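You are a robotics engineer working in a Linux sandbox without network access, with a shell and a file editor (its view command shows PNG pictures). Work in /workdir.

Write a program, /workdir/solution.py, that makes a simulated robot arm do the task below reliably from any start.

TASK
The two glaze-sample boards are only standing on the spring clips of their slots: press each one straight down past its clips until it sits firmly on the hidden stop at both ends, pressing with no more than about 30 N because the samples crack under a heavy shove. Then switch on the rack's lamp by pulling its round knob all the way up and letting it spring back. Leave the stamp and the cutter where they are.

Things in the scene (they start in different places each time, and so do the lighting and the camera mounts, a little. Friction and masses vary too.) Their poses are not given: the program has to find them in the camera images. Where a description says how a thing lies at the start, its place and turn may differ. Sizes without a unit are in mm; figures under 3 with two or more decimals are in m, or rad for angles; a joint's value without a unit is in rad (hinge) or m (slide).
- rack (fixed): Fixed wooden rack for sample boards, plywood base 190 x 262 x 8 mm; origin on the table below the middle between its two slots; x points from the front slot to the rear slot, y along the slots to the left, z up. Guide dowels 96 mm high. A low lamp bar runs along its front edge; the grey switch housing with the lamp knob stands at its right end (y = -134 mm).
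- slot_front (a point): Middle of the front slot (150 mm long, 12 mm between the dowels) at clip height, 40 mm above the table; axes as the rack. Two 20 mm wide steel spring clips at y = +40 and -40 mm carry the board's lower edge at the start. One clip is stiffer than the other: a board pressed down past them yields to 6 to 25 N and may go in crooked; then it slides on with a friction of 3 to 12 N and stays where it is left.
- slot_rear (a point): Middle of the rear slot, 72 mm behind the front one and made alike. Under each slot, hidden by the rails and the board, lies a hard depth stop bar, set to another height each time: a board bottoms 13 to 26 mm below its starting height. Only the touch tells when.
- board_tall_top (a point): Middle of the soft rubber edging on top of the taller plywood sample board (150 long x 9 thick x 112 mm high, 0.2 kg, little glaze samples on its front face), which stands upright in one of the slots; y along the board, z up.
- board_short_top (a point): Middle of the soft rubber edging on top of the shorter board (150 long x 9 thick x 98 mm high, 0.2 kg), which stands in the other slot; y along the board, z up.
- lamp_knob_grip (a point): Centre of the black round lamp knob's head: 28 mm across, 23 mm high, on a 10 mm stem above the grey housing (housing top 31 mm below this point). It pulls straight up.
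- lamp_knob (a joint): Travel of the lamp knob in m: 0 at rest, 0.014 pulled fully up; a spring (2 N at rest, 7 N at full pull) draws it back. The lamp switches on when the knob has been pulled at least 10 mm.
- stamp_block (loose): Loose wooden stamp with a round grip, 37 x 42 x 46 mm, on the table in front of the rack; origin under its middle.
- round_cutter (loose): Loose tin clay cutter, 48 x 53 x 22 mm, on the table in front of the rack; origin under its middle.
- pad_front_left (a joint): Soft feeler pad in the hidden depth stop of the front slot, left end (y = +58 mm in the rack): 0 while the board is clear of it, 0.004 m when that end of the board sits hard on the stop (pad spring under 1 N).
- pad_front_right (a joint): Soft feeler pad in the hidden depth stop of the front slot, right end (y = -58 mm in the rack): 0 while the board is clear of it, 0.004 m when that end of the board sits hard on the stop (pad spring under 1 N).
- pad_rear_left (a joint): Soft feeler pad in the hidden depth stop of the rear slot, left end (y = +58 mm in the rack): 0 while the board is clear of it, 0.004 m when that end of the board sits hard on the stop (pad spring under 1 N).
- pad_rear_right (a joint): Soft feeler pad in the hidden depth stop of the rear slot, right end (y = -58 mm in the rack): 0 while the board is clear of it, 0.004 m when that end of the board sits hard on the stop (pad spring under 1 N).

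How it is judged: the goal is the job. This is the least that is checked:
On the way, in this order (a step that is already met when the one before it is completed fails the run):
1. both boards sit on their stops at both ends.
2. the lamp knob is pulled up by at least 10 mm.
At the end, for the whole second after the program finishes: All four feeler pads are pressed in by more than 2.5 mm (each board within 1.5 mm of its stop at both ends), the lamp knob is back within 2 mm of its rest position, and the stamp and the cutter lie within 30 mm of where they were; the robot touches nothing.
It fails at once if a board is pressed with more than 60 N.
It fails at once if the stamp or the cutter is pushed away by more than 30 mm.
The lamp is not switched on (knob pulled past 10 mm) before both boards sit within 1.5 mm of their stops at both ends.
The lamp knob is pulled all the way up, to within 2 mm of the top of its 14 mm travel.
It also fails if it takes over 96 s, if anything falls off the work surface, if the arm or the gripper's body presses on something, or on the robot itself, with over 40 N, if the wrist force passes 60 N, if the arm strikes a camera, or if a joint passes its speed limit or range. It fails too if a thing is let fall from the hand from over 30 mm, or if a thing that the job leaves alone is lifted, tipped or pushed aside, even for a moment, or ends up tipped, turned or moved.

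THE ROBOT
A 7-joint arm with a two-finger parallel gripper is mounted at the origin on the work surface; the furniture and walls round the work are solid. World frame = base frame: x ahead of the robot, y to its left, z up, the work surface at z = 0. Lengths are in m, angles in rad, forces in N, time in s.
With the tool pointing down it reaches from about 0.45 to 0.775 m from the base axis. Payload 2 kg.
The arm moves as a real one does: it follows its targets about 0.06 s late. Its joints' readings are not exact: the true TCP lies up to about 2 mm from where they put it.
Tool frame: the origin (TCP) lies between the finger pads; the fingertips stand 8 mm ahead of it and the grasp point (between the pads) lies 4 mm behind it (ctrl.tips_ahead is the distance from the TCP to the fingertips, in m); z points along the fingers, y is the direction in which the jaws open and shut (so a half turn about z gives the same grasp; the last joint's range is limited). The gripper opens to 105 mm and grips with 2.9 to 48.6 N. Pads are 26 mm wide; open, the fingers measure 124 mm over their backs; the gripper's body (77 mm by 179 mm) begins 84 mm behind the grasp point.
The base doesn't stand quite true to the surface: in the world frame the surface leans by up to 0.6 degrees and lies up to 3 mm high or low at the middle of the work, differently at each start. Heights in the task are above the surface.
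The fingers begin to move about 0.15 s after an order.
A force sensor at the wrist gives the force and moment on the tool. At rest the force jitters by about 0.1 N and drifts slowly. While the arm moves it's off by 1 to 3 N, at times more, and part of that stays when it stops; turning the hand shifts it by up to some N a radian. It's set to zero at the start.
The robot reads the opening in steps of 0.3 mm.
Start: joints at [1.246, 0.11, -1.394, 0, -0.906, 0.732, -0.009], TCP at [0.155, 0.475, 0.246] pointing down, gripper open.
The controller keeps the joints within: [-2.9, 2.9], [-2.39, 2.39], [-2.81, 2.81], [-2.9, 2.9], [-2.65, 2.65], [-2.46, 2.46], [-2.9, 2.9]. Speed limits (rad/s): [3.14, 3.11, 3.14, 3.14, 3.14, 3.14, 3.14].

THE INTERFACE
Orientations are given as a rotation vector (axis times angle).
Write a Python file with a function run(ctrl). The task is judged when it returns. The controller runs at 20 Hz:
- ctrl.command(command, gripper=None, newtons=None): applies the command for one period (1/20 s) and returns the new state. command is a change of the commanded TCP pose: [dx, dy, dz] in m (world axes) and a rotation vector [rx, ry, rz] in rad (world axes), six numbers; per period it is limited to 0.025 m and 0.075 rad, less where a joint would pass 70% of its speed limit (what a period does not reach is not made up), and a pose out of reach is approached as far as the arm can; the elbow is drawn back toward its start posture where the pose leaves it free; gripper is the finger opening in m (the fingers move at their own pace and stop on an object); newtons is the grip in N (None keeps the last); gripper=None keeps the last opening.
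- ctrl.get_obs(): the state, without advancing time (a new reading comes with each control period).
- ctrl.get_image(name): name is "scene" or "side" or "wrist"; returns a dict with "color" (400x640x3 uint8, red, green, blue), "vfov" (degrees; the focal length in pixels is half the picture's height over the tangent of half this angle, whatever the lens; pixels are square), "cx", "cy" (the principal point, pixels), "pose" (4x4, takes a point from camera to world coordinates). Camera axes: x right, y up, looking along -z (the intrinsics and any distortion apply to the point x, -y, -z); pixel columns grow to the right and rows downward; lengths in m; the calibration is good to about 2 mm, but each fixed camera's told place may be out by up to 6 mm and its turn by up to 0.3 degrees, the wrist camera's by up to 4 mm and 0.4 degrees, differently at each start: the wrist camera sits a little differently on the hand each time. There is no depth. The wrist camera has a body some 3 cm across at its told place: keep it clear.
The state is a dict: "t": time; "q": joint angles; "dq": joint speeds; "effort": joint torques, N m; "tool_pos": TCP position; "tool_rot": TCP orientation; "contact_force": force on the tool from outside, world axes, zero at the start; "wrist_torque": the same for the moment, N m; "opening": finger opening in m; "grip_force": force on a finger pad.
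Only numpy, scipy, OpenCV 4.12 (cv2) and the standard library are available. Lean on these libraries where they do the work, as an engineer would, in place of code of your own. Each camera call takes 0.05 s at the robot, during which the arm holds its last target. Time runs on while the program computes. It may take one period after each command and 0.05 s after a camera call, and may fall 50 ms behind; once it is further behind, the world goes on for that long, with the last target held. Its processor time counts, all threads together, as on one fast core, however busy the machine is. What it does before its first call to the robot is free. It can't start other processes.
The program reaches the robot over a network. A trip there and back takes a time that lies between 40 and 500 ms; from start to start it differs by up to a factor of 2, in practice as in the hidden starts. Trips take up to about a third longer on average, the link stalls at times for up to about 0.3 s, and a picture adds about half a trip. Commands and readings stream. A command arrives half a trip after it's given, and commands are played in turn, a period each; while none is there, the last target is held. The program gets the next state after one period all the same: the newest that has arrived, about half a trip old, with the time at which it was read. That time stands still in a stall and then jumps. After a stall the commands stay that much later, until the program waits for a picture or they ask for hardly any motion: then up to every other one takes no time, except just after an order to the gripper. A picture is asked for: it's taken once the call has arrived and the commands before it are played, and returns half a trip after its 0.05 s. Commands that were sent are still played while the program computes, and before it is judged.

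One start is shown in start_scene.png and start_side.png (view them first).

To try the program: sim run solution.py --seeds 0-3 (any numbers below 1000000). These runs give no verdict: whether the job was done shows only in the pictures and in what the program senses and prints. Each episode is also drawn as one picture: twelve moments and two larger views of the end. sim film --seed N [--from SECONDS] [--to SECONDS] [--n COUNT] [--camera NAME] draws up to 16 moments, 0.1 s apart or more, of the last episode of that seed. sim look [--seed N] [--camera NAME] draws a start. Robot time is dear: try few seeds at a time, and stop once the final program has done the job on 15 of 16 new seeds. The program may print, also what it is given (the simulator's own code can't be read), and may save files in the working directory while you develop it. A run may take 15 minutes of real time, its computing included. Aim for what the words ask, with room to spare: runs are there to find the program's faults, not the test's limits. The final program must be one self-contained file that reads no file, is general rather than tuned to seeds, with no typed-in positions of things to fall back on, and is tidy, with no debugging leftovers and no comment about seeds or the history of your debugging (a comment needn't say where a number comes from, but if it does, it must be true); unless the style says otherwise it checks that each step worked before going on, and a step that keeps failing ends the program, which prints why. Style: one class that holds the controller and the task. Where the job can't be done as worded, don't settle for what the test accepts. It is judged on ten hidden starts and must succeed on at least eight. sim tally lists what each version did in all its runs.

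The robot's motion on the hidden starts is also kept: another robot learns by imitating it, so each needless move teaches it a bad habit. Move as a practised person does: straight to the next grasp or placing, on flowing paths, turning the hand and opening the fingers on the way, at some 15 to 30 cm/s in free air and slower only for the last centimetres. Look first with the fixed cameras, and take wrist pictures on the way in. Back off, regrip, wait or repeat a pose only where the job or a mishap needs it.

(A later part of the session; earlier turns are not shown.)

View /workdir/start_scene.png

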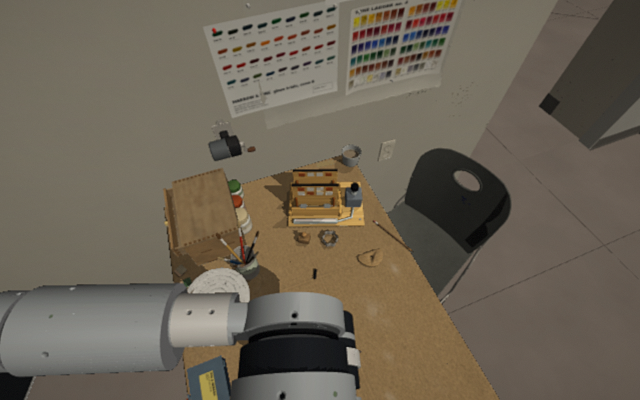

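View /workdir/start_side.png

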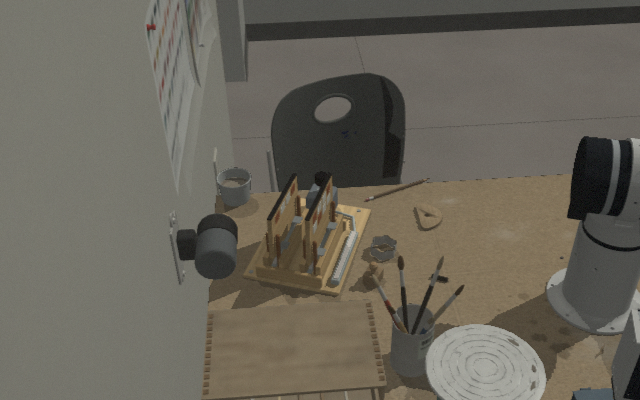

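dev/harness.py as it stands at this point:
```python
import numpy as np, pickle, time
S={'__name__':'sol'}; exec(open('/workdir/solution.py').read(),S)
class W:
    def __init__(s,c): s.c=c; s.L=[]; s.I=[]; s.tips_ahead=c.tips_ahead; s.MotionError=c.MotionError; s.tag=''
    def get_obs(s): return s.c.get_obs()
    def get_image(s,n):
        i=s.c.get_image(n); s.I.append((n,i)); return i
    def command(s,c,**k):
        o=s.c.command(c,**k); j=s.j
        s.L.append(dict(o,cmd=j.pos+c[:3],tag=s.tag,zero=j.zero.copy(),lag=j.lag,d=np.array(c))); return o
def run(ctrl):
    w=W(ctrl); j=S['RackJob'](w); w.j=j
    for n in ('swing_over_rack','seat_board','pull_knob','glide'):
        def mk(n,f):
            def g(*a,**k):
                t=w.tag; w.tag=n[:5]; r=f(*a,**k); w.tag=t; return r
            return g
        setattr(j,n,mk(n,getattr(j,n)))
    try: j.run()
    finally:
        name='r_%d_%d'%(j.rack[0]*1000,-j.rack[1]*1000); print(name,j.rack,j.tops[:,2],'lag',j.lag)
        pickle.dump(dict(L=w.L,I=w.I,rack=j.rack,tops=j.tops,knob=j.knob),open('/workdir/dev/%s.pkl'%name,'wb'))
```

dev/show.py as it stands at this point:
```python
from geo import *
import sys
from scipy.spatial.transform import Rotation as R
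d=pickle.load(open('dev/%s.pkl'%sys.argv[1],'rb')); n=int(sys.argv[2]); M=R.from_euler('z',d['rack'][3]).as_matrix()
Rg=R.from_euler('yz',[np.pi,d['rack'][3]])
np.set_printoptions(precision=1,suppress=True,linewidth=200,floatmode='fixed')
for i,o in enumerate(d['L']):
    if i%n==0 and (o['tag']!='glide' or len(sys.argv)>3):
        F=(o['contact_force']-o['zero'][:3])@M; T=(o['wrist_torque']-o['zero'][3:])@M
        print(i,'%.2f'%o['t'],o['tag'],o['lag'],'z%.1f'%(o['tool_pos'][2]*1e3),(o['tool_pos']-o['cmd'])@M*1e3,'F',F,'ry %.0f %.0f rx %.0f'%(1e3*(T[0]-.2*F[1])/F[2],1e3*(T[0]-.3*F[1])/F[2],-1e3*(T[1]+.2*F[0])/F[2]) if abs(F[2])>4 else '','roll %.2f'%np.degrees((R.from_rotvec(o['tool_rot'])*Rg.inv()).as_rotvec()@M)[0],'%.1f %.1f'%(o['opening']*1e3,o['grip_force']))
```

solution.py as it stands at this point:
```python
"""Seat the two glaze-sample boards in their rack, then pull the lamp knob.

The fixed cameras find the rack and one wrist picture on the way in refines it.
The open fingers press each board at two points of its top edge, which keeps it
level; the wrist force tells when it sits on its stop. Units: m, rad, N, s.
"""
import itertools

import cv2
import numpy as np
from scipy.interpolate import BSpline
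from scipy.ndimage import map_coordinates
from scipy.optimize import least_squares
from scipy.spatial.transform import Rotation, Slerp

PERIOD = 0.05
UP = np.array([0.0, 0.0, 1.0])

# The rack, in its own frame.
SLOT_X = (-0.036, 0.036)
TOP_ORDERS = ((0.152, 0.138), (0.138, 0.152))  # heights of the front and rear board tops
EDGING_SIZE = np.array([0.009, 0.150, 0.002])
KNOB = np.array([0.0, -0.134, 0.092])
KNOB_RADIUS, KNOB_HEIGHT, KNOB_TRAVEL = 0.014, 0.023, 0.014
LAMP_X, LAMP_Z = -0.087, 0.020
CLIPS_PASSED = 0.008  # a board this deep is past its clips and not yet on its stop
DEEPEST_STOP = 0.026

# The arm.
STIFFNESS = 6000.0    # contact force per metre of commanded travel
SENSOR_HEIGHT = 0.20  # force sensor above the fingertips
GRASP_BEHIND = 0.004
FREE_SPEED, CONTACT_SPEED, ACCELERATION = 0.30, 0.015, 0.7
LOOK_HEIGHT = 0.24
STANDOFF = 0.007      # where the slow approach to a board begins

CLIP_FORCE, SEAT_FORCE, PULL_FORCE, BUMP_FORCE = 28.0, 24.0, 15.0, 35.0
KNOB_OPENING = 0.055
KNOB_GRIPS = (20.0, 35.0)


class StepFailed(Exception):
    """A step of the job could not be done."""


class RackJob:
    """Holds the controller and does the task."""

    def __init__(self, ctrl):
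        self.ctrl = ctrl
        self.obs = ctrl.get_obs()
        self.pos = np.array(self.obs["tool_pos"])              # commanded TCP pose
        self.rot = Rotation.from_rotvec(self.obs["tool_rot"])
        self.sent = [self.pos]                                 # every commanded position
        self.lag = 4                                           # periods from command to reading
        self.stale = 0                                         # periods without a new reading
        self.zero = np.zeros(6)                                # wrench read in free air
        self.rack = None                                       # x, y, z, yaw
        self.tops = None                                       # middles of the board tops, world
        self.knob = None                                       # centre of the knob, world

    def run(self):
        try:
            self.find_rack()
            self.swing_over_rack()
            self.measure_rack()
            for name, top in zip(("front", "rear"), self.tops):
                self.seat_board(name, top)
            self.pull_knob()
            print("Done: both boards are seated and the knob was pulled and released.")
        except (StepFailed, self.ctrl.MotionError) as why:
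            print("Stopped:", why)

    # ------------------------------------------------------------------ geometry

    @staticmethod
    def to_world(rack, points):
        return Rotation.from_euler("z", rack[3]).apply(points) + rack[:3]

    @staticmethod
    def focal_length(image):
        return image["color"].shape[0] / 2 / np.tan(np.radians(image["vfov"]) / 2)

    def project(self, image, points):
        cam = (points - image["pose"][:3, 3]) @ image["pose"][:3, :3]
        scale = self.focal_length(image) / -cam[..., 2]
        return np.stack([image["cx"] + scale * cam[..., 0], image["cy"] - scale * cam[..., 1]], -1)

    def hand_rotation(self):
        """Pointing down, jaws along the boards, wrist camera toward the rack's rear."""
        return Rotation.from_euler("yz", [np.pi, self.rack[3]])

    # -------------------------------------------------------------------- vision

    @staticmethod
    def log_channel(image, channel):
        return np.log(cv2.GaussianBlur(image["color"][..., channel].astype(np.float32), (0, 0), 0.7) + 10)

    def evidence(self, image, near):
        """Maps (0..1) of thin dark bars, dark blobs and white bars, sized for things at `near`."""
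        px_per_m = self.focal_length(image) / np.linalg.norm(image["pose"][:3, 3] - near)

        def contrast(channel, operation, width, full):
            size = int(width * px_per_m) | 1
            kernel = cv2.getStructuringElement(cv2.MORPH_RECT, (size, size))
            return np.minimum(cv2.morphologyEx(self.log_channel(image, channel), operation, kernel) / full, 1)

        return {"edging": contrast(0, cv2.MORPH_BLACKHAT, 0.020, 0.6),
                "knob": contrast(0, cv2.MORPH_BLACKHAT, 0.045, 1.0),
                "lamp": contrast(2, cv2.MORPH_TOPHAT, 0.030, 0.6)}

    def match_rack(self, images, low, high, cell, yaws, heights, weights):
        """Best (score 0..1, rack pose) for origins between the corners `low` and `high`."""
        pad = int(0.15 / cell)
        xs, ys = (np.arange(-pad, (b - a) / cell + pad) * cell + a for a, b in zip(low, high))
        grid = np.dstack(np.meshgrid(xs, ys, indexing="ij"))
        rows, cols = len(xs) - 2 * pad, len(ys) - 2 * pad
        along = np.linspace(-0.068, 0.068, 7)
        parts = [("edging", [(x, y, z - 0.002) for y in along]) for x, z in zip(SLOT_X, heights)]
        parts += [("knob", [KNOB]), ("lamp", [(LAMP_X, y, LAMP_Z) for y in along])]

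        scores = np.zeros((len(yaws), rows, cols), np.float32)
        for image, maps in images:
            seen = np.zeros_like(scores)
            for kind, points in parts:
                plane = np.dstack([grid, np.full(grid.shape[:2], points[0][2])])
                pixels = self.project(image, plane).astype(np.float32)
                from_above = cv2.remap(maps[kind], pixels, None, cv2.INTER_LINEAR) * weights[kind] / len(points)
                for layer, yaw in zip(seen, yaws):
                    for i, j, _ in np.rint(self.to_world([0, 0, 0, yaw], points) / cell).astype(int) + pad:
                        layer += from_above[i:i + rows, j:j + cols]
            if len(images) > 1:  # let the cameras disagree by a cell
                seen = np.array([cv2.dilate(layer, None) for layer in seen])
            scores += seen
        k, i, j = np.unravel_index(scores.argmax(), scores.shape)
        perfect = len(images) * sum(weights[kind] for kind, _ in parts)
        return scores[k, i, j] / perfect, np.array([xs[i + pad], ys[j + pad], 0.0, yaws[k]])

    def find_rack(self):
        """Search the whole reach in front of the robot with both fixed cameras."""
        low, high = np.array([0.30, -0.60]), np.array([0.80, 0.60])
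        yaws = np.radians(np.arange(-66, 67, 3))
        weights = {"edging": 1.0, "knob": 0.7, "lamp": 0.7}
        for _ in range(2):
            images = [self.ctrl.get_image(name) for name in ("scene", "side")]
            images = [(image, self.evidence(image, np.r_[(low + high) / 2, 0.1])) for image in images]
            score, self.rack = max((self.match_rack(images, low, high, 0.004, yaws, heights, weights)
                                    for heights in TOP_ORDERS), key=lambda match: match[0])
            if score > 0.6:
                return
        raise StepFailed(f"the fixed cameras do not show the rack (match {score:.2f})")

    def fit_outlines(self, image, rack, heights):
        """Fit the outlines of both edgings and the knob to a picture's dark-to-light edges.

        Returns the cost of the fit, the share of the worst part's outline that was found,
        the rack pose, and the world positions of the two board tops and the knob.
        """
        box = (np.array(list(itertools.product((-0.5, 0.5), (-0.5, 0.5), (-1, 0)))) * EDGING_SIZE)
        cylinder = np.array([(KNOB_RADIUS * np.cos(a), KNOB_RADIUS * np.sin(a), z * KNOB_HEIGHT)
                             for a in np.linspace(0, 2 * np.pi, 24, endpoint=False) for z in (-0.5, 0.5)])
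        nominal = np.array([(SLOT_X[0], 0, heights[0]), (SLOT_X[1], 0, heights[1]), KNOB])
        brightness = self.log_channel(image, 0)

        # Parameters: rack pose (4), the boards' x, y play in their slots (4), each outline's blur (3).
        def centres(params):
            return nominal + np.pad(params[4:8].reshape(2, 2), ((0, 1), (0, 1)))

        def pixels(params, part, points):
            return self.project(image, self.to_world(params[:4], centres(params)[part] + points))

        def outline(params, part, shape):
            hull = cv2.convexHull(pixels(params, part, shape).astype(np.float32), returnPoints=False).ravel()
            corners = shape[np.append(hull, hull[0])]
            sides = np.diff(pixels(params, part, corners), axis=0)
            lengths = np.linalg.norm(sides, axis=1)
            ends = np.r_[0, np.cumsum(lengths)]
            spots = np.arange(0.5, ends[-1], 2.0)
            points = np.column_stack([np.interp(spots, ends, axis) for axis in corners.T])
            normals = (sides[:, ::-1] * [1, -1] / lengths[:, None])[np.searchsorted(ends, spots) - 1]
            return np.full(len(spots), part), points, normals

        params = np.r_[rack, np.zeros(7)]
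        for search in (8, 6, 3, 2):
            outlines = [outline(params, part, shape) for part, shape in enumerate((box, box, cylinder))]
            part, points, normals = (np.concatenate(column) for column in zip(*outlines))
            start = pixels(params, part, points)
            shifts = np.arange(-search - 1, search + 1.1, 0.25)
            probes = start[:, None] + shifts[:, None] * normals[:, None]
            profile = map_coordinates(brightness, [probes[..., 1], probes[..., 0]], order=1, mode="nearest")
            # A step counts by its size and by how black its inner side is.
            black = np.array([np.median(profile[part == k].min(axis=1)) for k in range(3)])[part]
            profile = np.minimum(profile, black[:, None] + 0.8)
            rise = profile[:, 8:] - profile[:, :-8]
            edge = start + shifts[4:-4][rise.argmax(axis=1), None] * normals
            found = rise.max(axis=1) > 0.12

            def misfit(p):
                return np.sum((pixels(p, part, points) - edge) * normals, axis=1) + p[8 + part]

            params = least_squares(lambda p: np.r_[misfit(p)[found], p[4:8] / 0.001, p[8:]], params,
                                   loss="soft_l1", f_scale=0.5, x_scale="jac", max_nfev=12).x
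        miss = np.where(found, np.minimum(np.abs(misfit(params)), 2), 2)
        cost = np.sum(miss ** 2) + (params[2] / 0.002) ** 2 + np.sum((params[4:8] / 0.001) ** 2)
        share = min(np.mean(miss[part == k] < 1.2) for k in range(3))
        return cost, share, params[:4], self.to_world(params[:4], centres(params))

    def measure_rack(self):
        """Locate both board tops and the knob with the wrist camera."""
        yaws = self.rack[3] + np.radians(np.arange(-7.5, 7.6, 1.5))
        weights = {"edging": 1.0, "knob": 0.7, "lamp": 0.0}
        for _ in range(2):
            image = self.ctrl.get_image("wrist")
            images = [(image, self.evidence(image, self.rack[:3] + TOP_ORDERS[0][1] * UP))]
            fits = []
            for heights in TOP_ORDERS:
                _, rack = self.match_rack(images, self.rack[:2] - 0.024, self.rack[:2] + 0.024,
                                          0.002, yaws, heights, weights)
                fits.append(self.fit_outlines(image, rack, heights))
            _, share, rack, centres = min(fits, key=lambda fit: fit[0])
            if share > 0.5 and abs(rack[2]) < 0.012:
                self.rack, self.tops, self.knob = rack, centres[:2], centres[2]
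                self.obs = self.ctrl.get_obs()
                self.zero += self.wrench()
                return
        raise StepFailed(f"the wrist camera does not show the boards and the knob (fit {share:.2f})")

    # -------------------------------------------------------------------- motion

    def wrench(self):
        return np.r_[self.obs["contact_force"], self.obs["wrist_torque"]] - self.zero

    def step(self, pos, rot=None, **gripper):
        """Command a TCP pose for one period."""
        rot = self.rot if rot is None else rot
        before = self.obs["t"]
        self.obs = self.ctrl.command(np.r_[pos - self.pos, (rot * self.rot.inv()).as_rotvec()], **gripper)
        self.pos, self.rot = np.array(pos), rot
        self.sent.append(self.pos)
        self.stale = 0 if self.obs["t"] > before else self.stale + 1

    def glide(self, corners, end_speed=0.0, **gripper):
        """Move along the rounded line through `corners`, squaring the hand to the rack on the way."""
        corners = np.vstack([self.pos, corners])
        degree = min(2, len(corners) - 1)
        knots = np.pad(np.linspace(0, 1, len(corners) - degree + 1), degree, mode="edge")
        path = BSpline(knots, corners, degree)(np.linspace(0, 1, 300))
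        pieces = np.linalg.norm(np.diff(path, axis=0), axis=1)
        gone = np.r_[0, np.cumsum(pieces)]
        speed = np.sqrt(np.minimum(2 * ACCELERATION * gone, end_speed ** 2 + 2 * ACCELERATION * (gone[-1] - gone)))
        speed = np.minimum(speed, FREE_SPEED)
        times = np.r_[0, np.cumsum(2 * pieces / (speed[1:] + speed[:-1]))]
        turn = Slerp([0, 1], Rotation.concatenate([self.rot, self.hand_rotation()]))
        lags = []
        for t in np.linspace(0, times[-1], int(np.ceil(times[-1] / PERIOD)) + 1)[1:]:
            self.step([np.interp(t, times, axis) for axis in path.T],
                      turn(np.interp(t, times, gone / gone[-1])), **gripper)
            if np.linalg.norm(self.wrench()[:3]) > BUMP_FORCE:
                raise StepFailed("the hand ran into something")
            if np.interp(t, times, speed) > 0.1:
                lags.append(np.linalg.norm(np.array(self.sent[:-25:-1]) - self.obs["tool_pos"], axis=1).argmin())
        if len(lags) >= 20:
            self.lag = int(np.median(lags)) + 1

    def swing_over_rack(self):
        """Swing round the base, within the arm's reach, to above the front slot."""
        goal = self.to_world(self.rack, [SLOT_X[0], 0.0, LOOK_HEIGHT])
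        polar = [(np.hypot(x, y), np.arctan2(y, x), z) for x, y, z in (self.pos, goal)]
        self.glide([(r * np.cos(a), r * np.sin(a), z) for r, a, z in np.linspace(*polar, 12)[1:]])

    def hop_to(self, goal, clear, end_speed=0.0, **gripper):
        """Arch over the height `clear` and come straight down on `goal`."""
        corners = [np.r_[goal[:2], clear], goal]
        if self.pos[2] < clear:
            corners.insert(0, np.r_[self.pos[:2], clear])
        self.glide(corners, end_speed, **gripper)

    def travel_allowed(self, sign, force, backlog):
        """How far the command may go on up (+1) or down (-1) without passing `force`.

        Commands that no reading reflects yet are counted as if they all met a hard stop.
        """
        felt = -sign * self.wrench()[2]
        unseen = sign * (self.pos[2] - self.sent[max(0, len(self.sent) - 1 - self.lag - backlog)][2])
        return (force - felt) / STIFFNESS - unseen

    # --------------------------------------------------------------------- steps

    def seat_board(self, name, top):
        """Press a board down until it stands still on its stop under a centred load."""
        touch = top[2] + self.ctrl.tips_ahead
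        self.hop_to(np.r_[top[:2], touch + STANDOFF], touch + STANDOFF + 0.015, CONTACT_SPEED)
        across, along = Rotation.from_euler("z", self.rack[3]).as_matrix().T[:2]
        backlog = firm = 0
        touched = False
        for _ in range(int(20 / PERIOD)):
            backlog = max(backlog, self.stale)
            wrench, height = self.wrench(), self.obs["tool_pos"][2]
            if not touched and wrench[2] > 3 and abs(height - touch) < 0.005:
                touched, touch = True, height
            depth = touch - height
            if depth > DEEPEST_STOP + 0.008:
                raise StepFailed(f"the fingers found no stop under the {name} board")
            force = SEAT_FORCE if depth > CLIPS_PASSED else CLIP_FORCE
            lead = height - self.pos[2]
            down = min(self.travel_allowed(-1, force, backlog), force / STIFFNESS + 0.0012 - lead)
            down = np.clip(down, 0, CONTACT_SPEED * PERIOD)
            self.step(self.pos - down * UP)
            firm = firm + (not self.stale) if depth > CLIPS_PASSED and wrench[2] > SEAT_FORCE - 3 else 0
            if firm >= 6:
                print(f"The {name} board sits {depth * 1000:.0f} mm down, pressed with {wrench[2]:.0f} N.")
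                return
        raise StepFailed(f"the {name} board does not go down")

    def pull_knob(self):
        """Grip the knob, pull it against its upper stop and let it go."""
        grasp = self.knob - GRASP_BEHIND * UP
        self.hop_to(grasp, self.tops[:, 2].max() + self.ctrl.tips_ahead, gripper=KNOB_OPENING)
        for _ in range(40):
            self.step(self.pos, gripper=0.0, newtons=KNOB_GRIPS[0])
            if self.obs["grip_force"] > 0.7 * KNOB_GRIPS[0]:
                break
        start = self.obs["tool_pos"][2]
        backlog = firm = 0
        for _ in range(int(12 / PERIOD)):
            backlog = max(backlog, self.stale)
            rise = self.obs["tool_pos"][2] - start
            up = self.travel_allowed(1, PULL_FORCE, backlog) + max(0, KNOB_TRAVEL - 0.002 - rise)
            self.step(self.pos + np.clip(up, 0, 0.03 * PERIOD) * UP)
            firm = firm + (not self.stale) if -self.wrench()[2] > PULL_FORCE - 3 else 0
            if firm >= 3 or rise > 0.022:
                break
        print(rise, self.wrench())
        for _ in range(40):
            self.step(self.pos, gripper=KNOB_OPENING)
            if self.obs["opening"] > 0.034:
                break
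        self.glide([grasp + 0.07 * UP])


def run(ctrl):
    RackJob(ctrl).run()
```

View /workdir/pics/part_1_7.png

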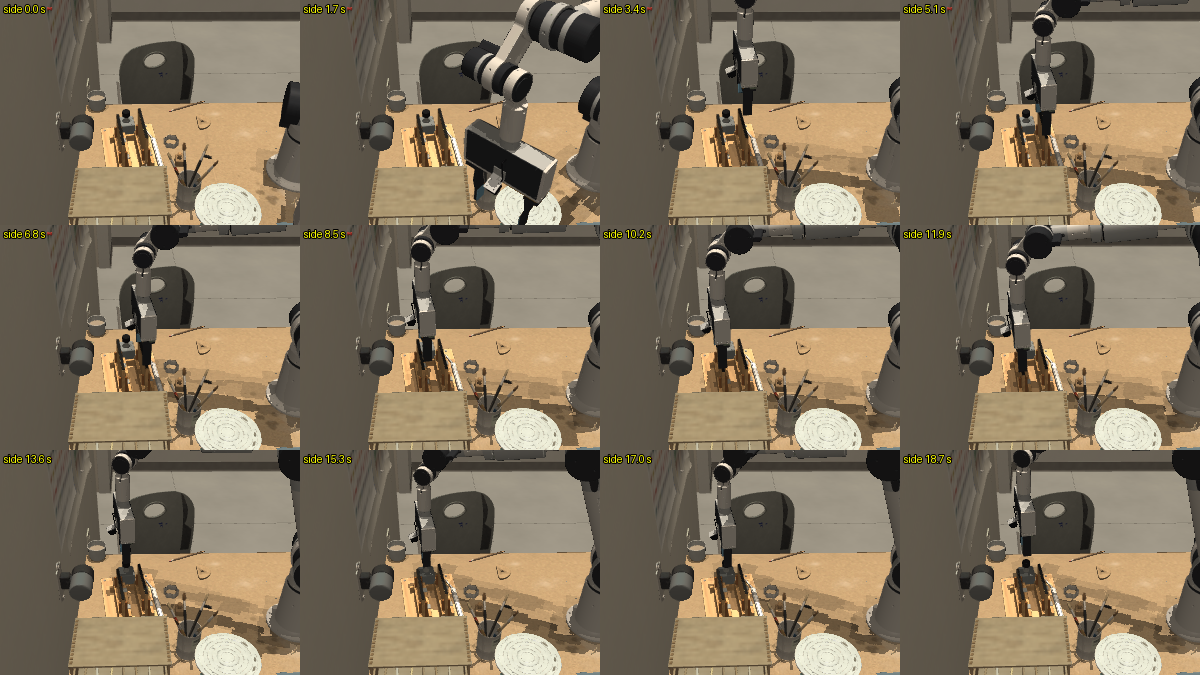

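```bash
cd /workdir; python3 - <<'E'
s=open('solution.py').read()
a=s.index('    # -------------------------------------------------------------------- motion')
s=s[:a]+'''    # -------------------------------------------------------------------- motion

    def wrench(self):
        return np.r_[self.obs["contact_force"], self.obs["wrist_torque"]] - self.zero

    def height(self):
        return self.obs["tool_pos"][2]

    def step(self, pos, rot=None, **gripper):
        """Command a TCP pose for one period."""
        rot = self.rot if rot is None else rot
        before = self.obs["t"]
        self.obs = self.ctrl.command(np.r_[pos - self.pos, (rot * self.rot.inv()).as_rotvec()], **gripper)
        self.pos, self.rot = np.array(pos), rot
        self.sent.append(self.pos)
        self.stale = 0 if self.obs["t"] > before else self.stale + 1
        self.backlog = max(self.stale, self.backlog - 0.1)

    def glide(self, corners, end_speed=0.0, opening=None):
        """Move along the rounded line through `corners`, turning the hand and setting the fingers on the way."""
        corners = np.vstack([self.pos, corners])
        degree = min(2, len(corners) - 1)
        knots = np.pad(np.linspace(0, 1, len(corners) - degree + 1), degree, mode="edge")
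        path = BSpline(knots, corners, degree)(np.linspace(0, 1, 300))
        pieces = np.linalg.norm(np.diff(path, axis=0), axis=1)
        gone = np.r_[0, np.cumsum(pieces)]
        speed = np.sqrt(np.minimum(2 * ACCELERATION * gone, end_speed ** 2 + 2 * ACCELERATION * (gone[-1] - gone)))
        speed = np.minimum(speed, FREE_SPEED)
        times = np.r_[0, np.cumsum(2 * pieces / (speed[1:] + speed[:-1]))]
        turn = Slerp([0, gone[-1]], Rotation.concatenate([self.rot, self.hand_rotation()]))
        lags = []
        for t in np.linspace(0, times[-1], int(np.ceil(times[-1] / PERIOD)) + 1)[1:]:
            distance = np.interp(t, times, gone)
            self.step([np.interp(t, times, axis) for axis in path.T], turn(distance),
                      gripper=opening if distance > LIFT_OFF else None)
            if np.linalg.norm(self.wrench()[:3]) > BUMP_FORCE:
                raise StepFailed("the hand ran into something")
            if np.interp(t, times, speed) >= FREE_SPEED:  # how many commands back is the reading?
                lags.append(np.linalg.norm(np.array(self.sent[:-25:-1]) - self.obs["tool_pos"], axis=1).argmin())
        if len(lags) >= 20:
            self.lag = int(np.median(lags)) + 1

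    def swing_over_rack(self):
        """Swing round the base, within the arm's reach, to above the front slot."""
        goal = self.to_world(self.rack, [SLOT_X[0], 0.0, LOOK_HEIGHT])
        polar = [(np.hypot(x, y), np.arctan2(y, x), z) for x, y, z in (self.pos, goal)]
        self.glide([(r * np.cos(a), r * np.sin(a), z) for r, a, z in np.linspace(*polar, 12)[1:]])

    def hop_to(self, goal, clear, end_speed=0.0, opening=None):
        """Leave straight up if lower than `clear`, arch across at that height and come straight down on `goal`."""
        corners = [np.r_[goal[:2], clear], goal]
        if self.pos[2] < clear:
            clear = max(clear, self.pos[2] + 2.5 * LIFT_OFF)
            corners = [self.pos + LIFT_OFF / 2 * UP, np.r_[self.pos[:2], clear], np.r_[goal[:2], clear], goal]
        self.glide(corners, end_speed, opening)

    def creep(self, sign, force, speed, free=0.0):
        """One period's travel up (+1) or down (-1) that keeps the contact force within `force`.

        The readings come late, so commands that none reflects yet count as if they met
        a hard stop `free` metres beyond the latest reading.
        """
        delay = self.lag + int(np.ceil(self.backlog))
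        unseen = sign * (self.pos[2] - self.sent[-1 - delay][2])
        room = (force + sign * self.wrench()[2]) / STIFFNESS + max(free, 0.0)
        return sign * np.clip(min(room - unseen, 1.2 * room / delay), 0, speed * PERIOD) * UP

    def set_fingers(self, opening, newtons, reached):
        """Order the fingers and hold still until `reached()`; False if it does not come."""
        for _ in range(int(2.5 / PERIOD)):
            self.step(self.pos, gripper=opening, newtons=newtons)
            if reached():
                return True
        return False

    # -------------------------------------------------------------------- boards

    def load_offset(self):
        """How far left of the board's middle the hand's load reaches the stop."""
        force, moment = Rotation.from_euler("z", -self.rack[3]).apply(self.wrench().reshape(2, 3))
        return (moment[0] - SENSOR_ABOVE_STOP * force[1]) / force[2]

    def press(self, slot):
        """Press a board until it stands on its stop under a centred load. Returns what went wrong, or None."""
        felt = firm = 0
        for _ in range(int(PRESS_TIME / PERIOD)):
            fresh, force = not self.stale, self.wrench()[2]
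            depth = self.tops[slot, 2] + self.ctrl.tips_ahead - self.height()
            felt = felt + fresh if force > TOUCH_FORCE else 0
            if felt >= 2 and slot not in self.touched and abs(depth) < STANDOFF:
                # The touch gives the rack's height better than the camera did.
                self.touched.add(slot)
                self.tops[:, 2] -= depth
                self.knob[2] -= depth
                continue
            if depth > DEEPEST_STOP + 0.008:
                return "the fingers found no stop under it"

            past_clips = depth > CLIPS_PASSED
            offset = self.load_offset() if past_clips and force > LEVELLING_FORCE else None
            if offset is not None and fresh:  # roll the hand toward the end that carries less
                self.roll += ROLL_GAIN * np.clip(offset, -0.05, 0.05) / (self.lag + self.backlog)
                self.roll = np.clip(self.roll, -MAX_ROLL, MAX_ROLL)
            seated = offset is not None and abs(offset) < CENTRED and force > SEAT_FORCE - 4
            firm = firm + fresh if seated else 0
            if firm >= 5:
                print(f"The {SLOT_NAMES[slot]} board sits {depth * 1000:.0f} mm down under {force:.0f} N, "
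                      f"{offset * 1000:+.0f} mm off its middle.")
                return None
            travel = self.creep(-1, SEAT_FORCE if past_clips else CLIP_FORCE, PRESS_SPEED, free=-depth - 0.006)
            self.step(self.pos + travel, self.hand_rotation())
        return "it does not settle on both ends" if past_clips else "its clips do not yield"

    def seat_board(self, slot):
        for _ in range(2):
            above = self.tops[slot] + (self.ctrl.tips_ahead + (STANDOFF / 2 if self.touched else STANDOFF)) * UP
            self.hop_to(above, above[2] + 0.02, PRESS_SPEED)
            fault = self.press(slot)
            if fault is None:
                return
            print(f"The {SLOT_NAMES[slot]} board is not seated: {fault}.")
        self.glide([self.pos + RETREAT * UP])
        raise StepFailed(f"the {SLOT_NAMES[slot]} board could not be seated: {fault}")

    # ---------------------------------------------------------------------- knob

    def pull(self, grip):
        """Grip the knob and pull it against its upper stop. Returns what went wrong, or None."""
        def holding():
            return self.obs["grip_force"] > 0.7 * grip and abs(self.obs["opening"] - 2 * KNOB_RADIUS) < 0.003

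        if not self.set_fingers(0.0, grip, holding):
            return "the fingers did not close on its head"
        start, firm = self.height(), 0
        for _ in range(int(PULL_TIME / PERIOD)):
            rise, force = self.height() - start, -self.wrench()[2]
            if rise > KNOB_TRAVEL + 0.008:
                return "it slipped out of the fingers"
            firm = firm + (not self.stale) if force > PULL_FORCE - 5 and rise > KNOB_TRAVEL - 0.0015 else 0
            if firm >= 3:
                print(f"The knob came up {rise * 1000:.1f} mm and stopped under {force:.0f} N.")
                return None
            self.step(self.pos + self.creep(1, PULL_FORCE, PULL_SPEED, free=KNOB_TRAVEL - 0.001 - rise))
        return "it did not come all the way up"

    def switch_lamp_on(self):
        grasp = self.knob - GRASP_BEHIND * UP
        self.hop_to(grasp, self.tops[:, 2].max() + self.ctrl.tips_ahead, opening=KNOB_OPENING)
        for grip in KNOB_GRIPS:
            fault = self.pull(grip)
            if not self.set_fingers(KNOB_OPENING, None, lambda: self.obs["opening"] > 2 * KNOB_RADIUS + 0.004):
                raise StepFailed("the fingers do not let go of the knob")
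            if fault is None or grip == KNOB_GRIPS[-1]:
                break
            print(f"The knob is not pulled: {fault}.")
            self.glide([grasp])
        self.glide([self.pos + RETREAT * UP])
        if fault is not None:
            raise StepFailed(f"the knob could not be pulled: {fault}")


def run(ctrl):
    RackJob(ctrl).run()
'''
a=s.index('# The arm.'); b=s.index('class StepFailed')
s=s[:a]+'''# The arm.
STIFFNESS = 6000.0        # contact force per metre of commanded travel
SENSOR_ABOVE_STOP = 0.30  # force sensor above a pressed board's lower edge
GRASP_BEHIND = 0.004      # grasp point behind the TCP

# Motion.
FREE_SPEED, PRESS_SPEED, PULL_SPEED, ACCELERATION = 0.30, 0.015, 0.03, 0.7
LOOK_HEIGHT = 0.24
STANDOFF = 0.010  # where the slow approach to a board begins
LIFT_OFF = 0.015  # commanded rise that unloads the fingers
RETREAT = 0.06
BUMP_FORCE = 35.0

# Pressing.
TOUCH_FORCE, LEVELLING_FORCE, SEAT_FORCE, CLIP_FORCE = 3.0, 7.0, 24.0, 28.0
CENTRED = 0.015   # a load this near a board's middle holds both its ends on the stop
ROLL_GAIN = 0.12  # hand roll per metre of load offset, per delay of the link
MAX_ROLL = np.radians(2.5)
PRESS_TIME = 15.0

# Pulling.
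KNOB_OPENING = 0.055
KNOB_GRIPS = (20.0, 35.0)  # first and second try
PULL_FORCE = 16.0
PULL_TIME = 8.0


'''+s[b:]
s=s.replace("CLIPS_PASSED = 0.008","CLIPS_PASSED = 0.009").replace("SLOT_X = (","SLOT_NAMES = (\"front\", \"rear\")\nSLOT_X = (")
s=s.replace('''            for name, top in zip(("front", "rear"), self.tops):
                self.seat_board(name, top)
            self.pull_knob()
''','''            for slot in range(2):
                self.seat_board(slot)
            self.switch_lamp_on()
''')
s=s.replace('''        self.zero = np''','''        self.backlog = 0.0                                     # periods a stall may have added to the lag
        self.zero = np''')
s=s.replace('''centre of the knob, world
''','''centre of the knob, world
        self.roll = 0.0                                        # hand roll that matches the rack's lean
        self.touched = set()                                   # slots whose board has been felt
''')
s=s.replace('''Rotation.from_euler("yz", [np.pi, self.rack[3]])''','''Rotation.from_euler("yxz", [np.pi, self.roll, self.rack[3]])''')
s=s.replace('''                self.zero += self.wrench()
''','''                self.zero += self.wrench()
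                self.backlog = 0.0
''')
open('solution.py','w').write(s)
h=open('dev/harness.py').read()
h=h.replace("'pull_knob'","'switch_lamp_on'").replace("lag=j.lag,","lag=j.lag+round(j.backlog),roll=j.roll,").replace("j.tops[:,2],'lag'","'touch-vision %.1f'%((j.tops[:,2].max()-.152-j.rack[2])*1e3),'roll %.2f'%np.degrees(j.roll),'lag'")
open('dev/harness.py','w').write(h)
h=open('dev/show.py').read()
h=h.replace("'%.1f %.1f'%(o['op","'/%.2f'%np.degrees(o['roll']),'%.1f %.1f'%(o['op")
open('dev/show.py','w').write(h)
E
sim run dev/harness.py --seeds 4,5,7,12 | grep -v drawn
```

```text
seed 4: ran (15.78 s, 0.14 s of it while the program computed)
  peaks (forces smoothed over 0.04 s; joint_speed as a share of its limit): {'wrist_N': 26.73, 'joint_speed': 0.28}
  printed:
    The front board sits 16 mm down under 22 N, +10 mm off its middle.
    The rear board sits 15 mm down under 20 N, +5 mm off its middle.
    The knob came up 14.5 mm and stopped under 26 N.
    Done: both boards are seated and the knob was pulled and released.
    r_542_195 [ 5.42323799e-01 -1.95893459e-01 -2.36176307e-04 -2.17035603e-01] touch-vision 4.8 roll -0.06 lag 5
seed 5: ran (17.62 s, 0.16 s of it while the program computed)
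  peaks (forces smoothed over 0.04 s; joint_speed as a share of its limit): {'wrist_N': 30.65, 'joint_speed': 0.3}
  printed:
    The front board sits 20 mm down under 30 N, -7 mm off its middle.
    The rear board sits 18 mm down under 27 N, +7 mm off its middle.
    The knob came up 14.3 mm and stopped under 22 N.
    Done: both boards are seated and the knob was pulled and released.
    r_551_128 [ 0.55132547 -0.12872921 -0.00298651 -0.39969224] touch-vision 5.2 roll -0.27 lag 5
seed 7: ran (18.22 s, 0.14 s of it while the program computed)
  peaks (forces smoothed over 0.04 s; joint_speed as a share of its limit): {'wrist_N': 24.48, 'joint_speed': 0.25}
  printed:
    The front board sits 24 mm down under 24 N, +1 mm off its middle.
    The rear board sits 21 mm down under 21 N, -4 mm off its middle.
    The knob came up 14.1 mm and stopped under 13 N.
    Done: both boards are seated and the knob was pulled and released.
    r_524_78 [ 0.52493875 -0.07865123  0.00328607  0.14333392] touch-vision 1.6 roll 0.27 lag 6
seed 12: ran (16.13 s, 0.15 s of it while the program computed)
  peaks (forces smoothed over 0.04 s; joint_speed as a share of its limit): {'wrist_N': 30.87, 'joint_speed': 0.27}
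  printed:
    The front board sits 18 mm down under 30 N, +13 mm off its middle.
    The rear board sits 24 mm down under 30 N, -6 mm off its middle.
    The knob came up 14.2 mm and stopped under 12 N.
    Done: both boards are seated and the knob was pulled and released.
    r_482_128 [ 0.48288537 -0.12862112  0.00365609  0.02983186] touch-vision -0.1 roll 0.03 lag 4
4 run
```

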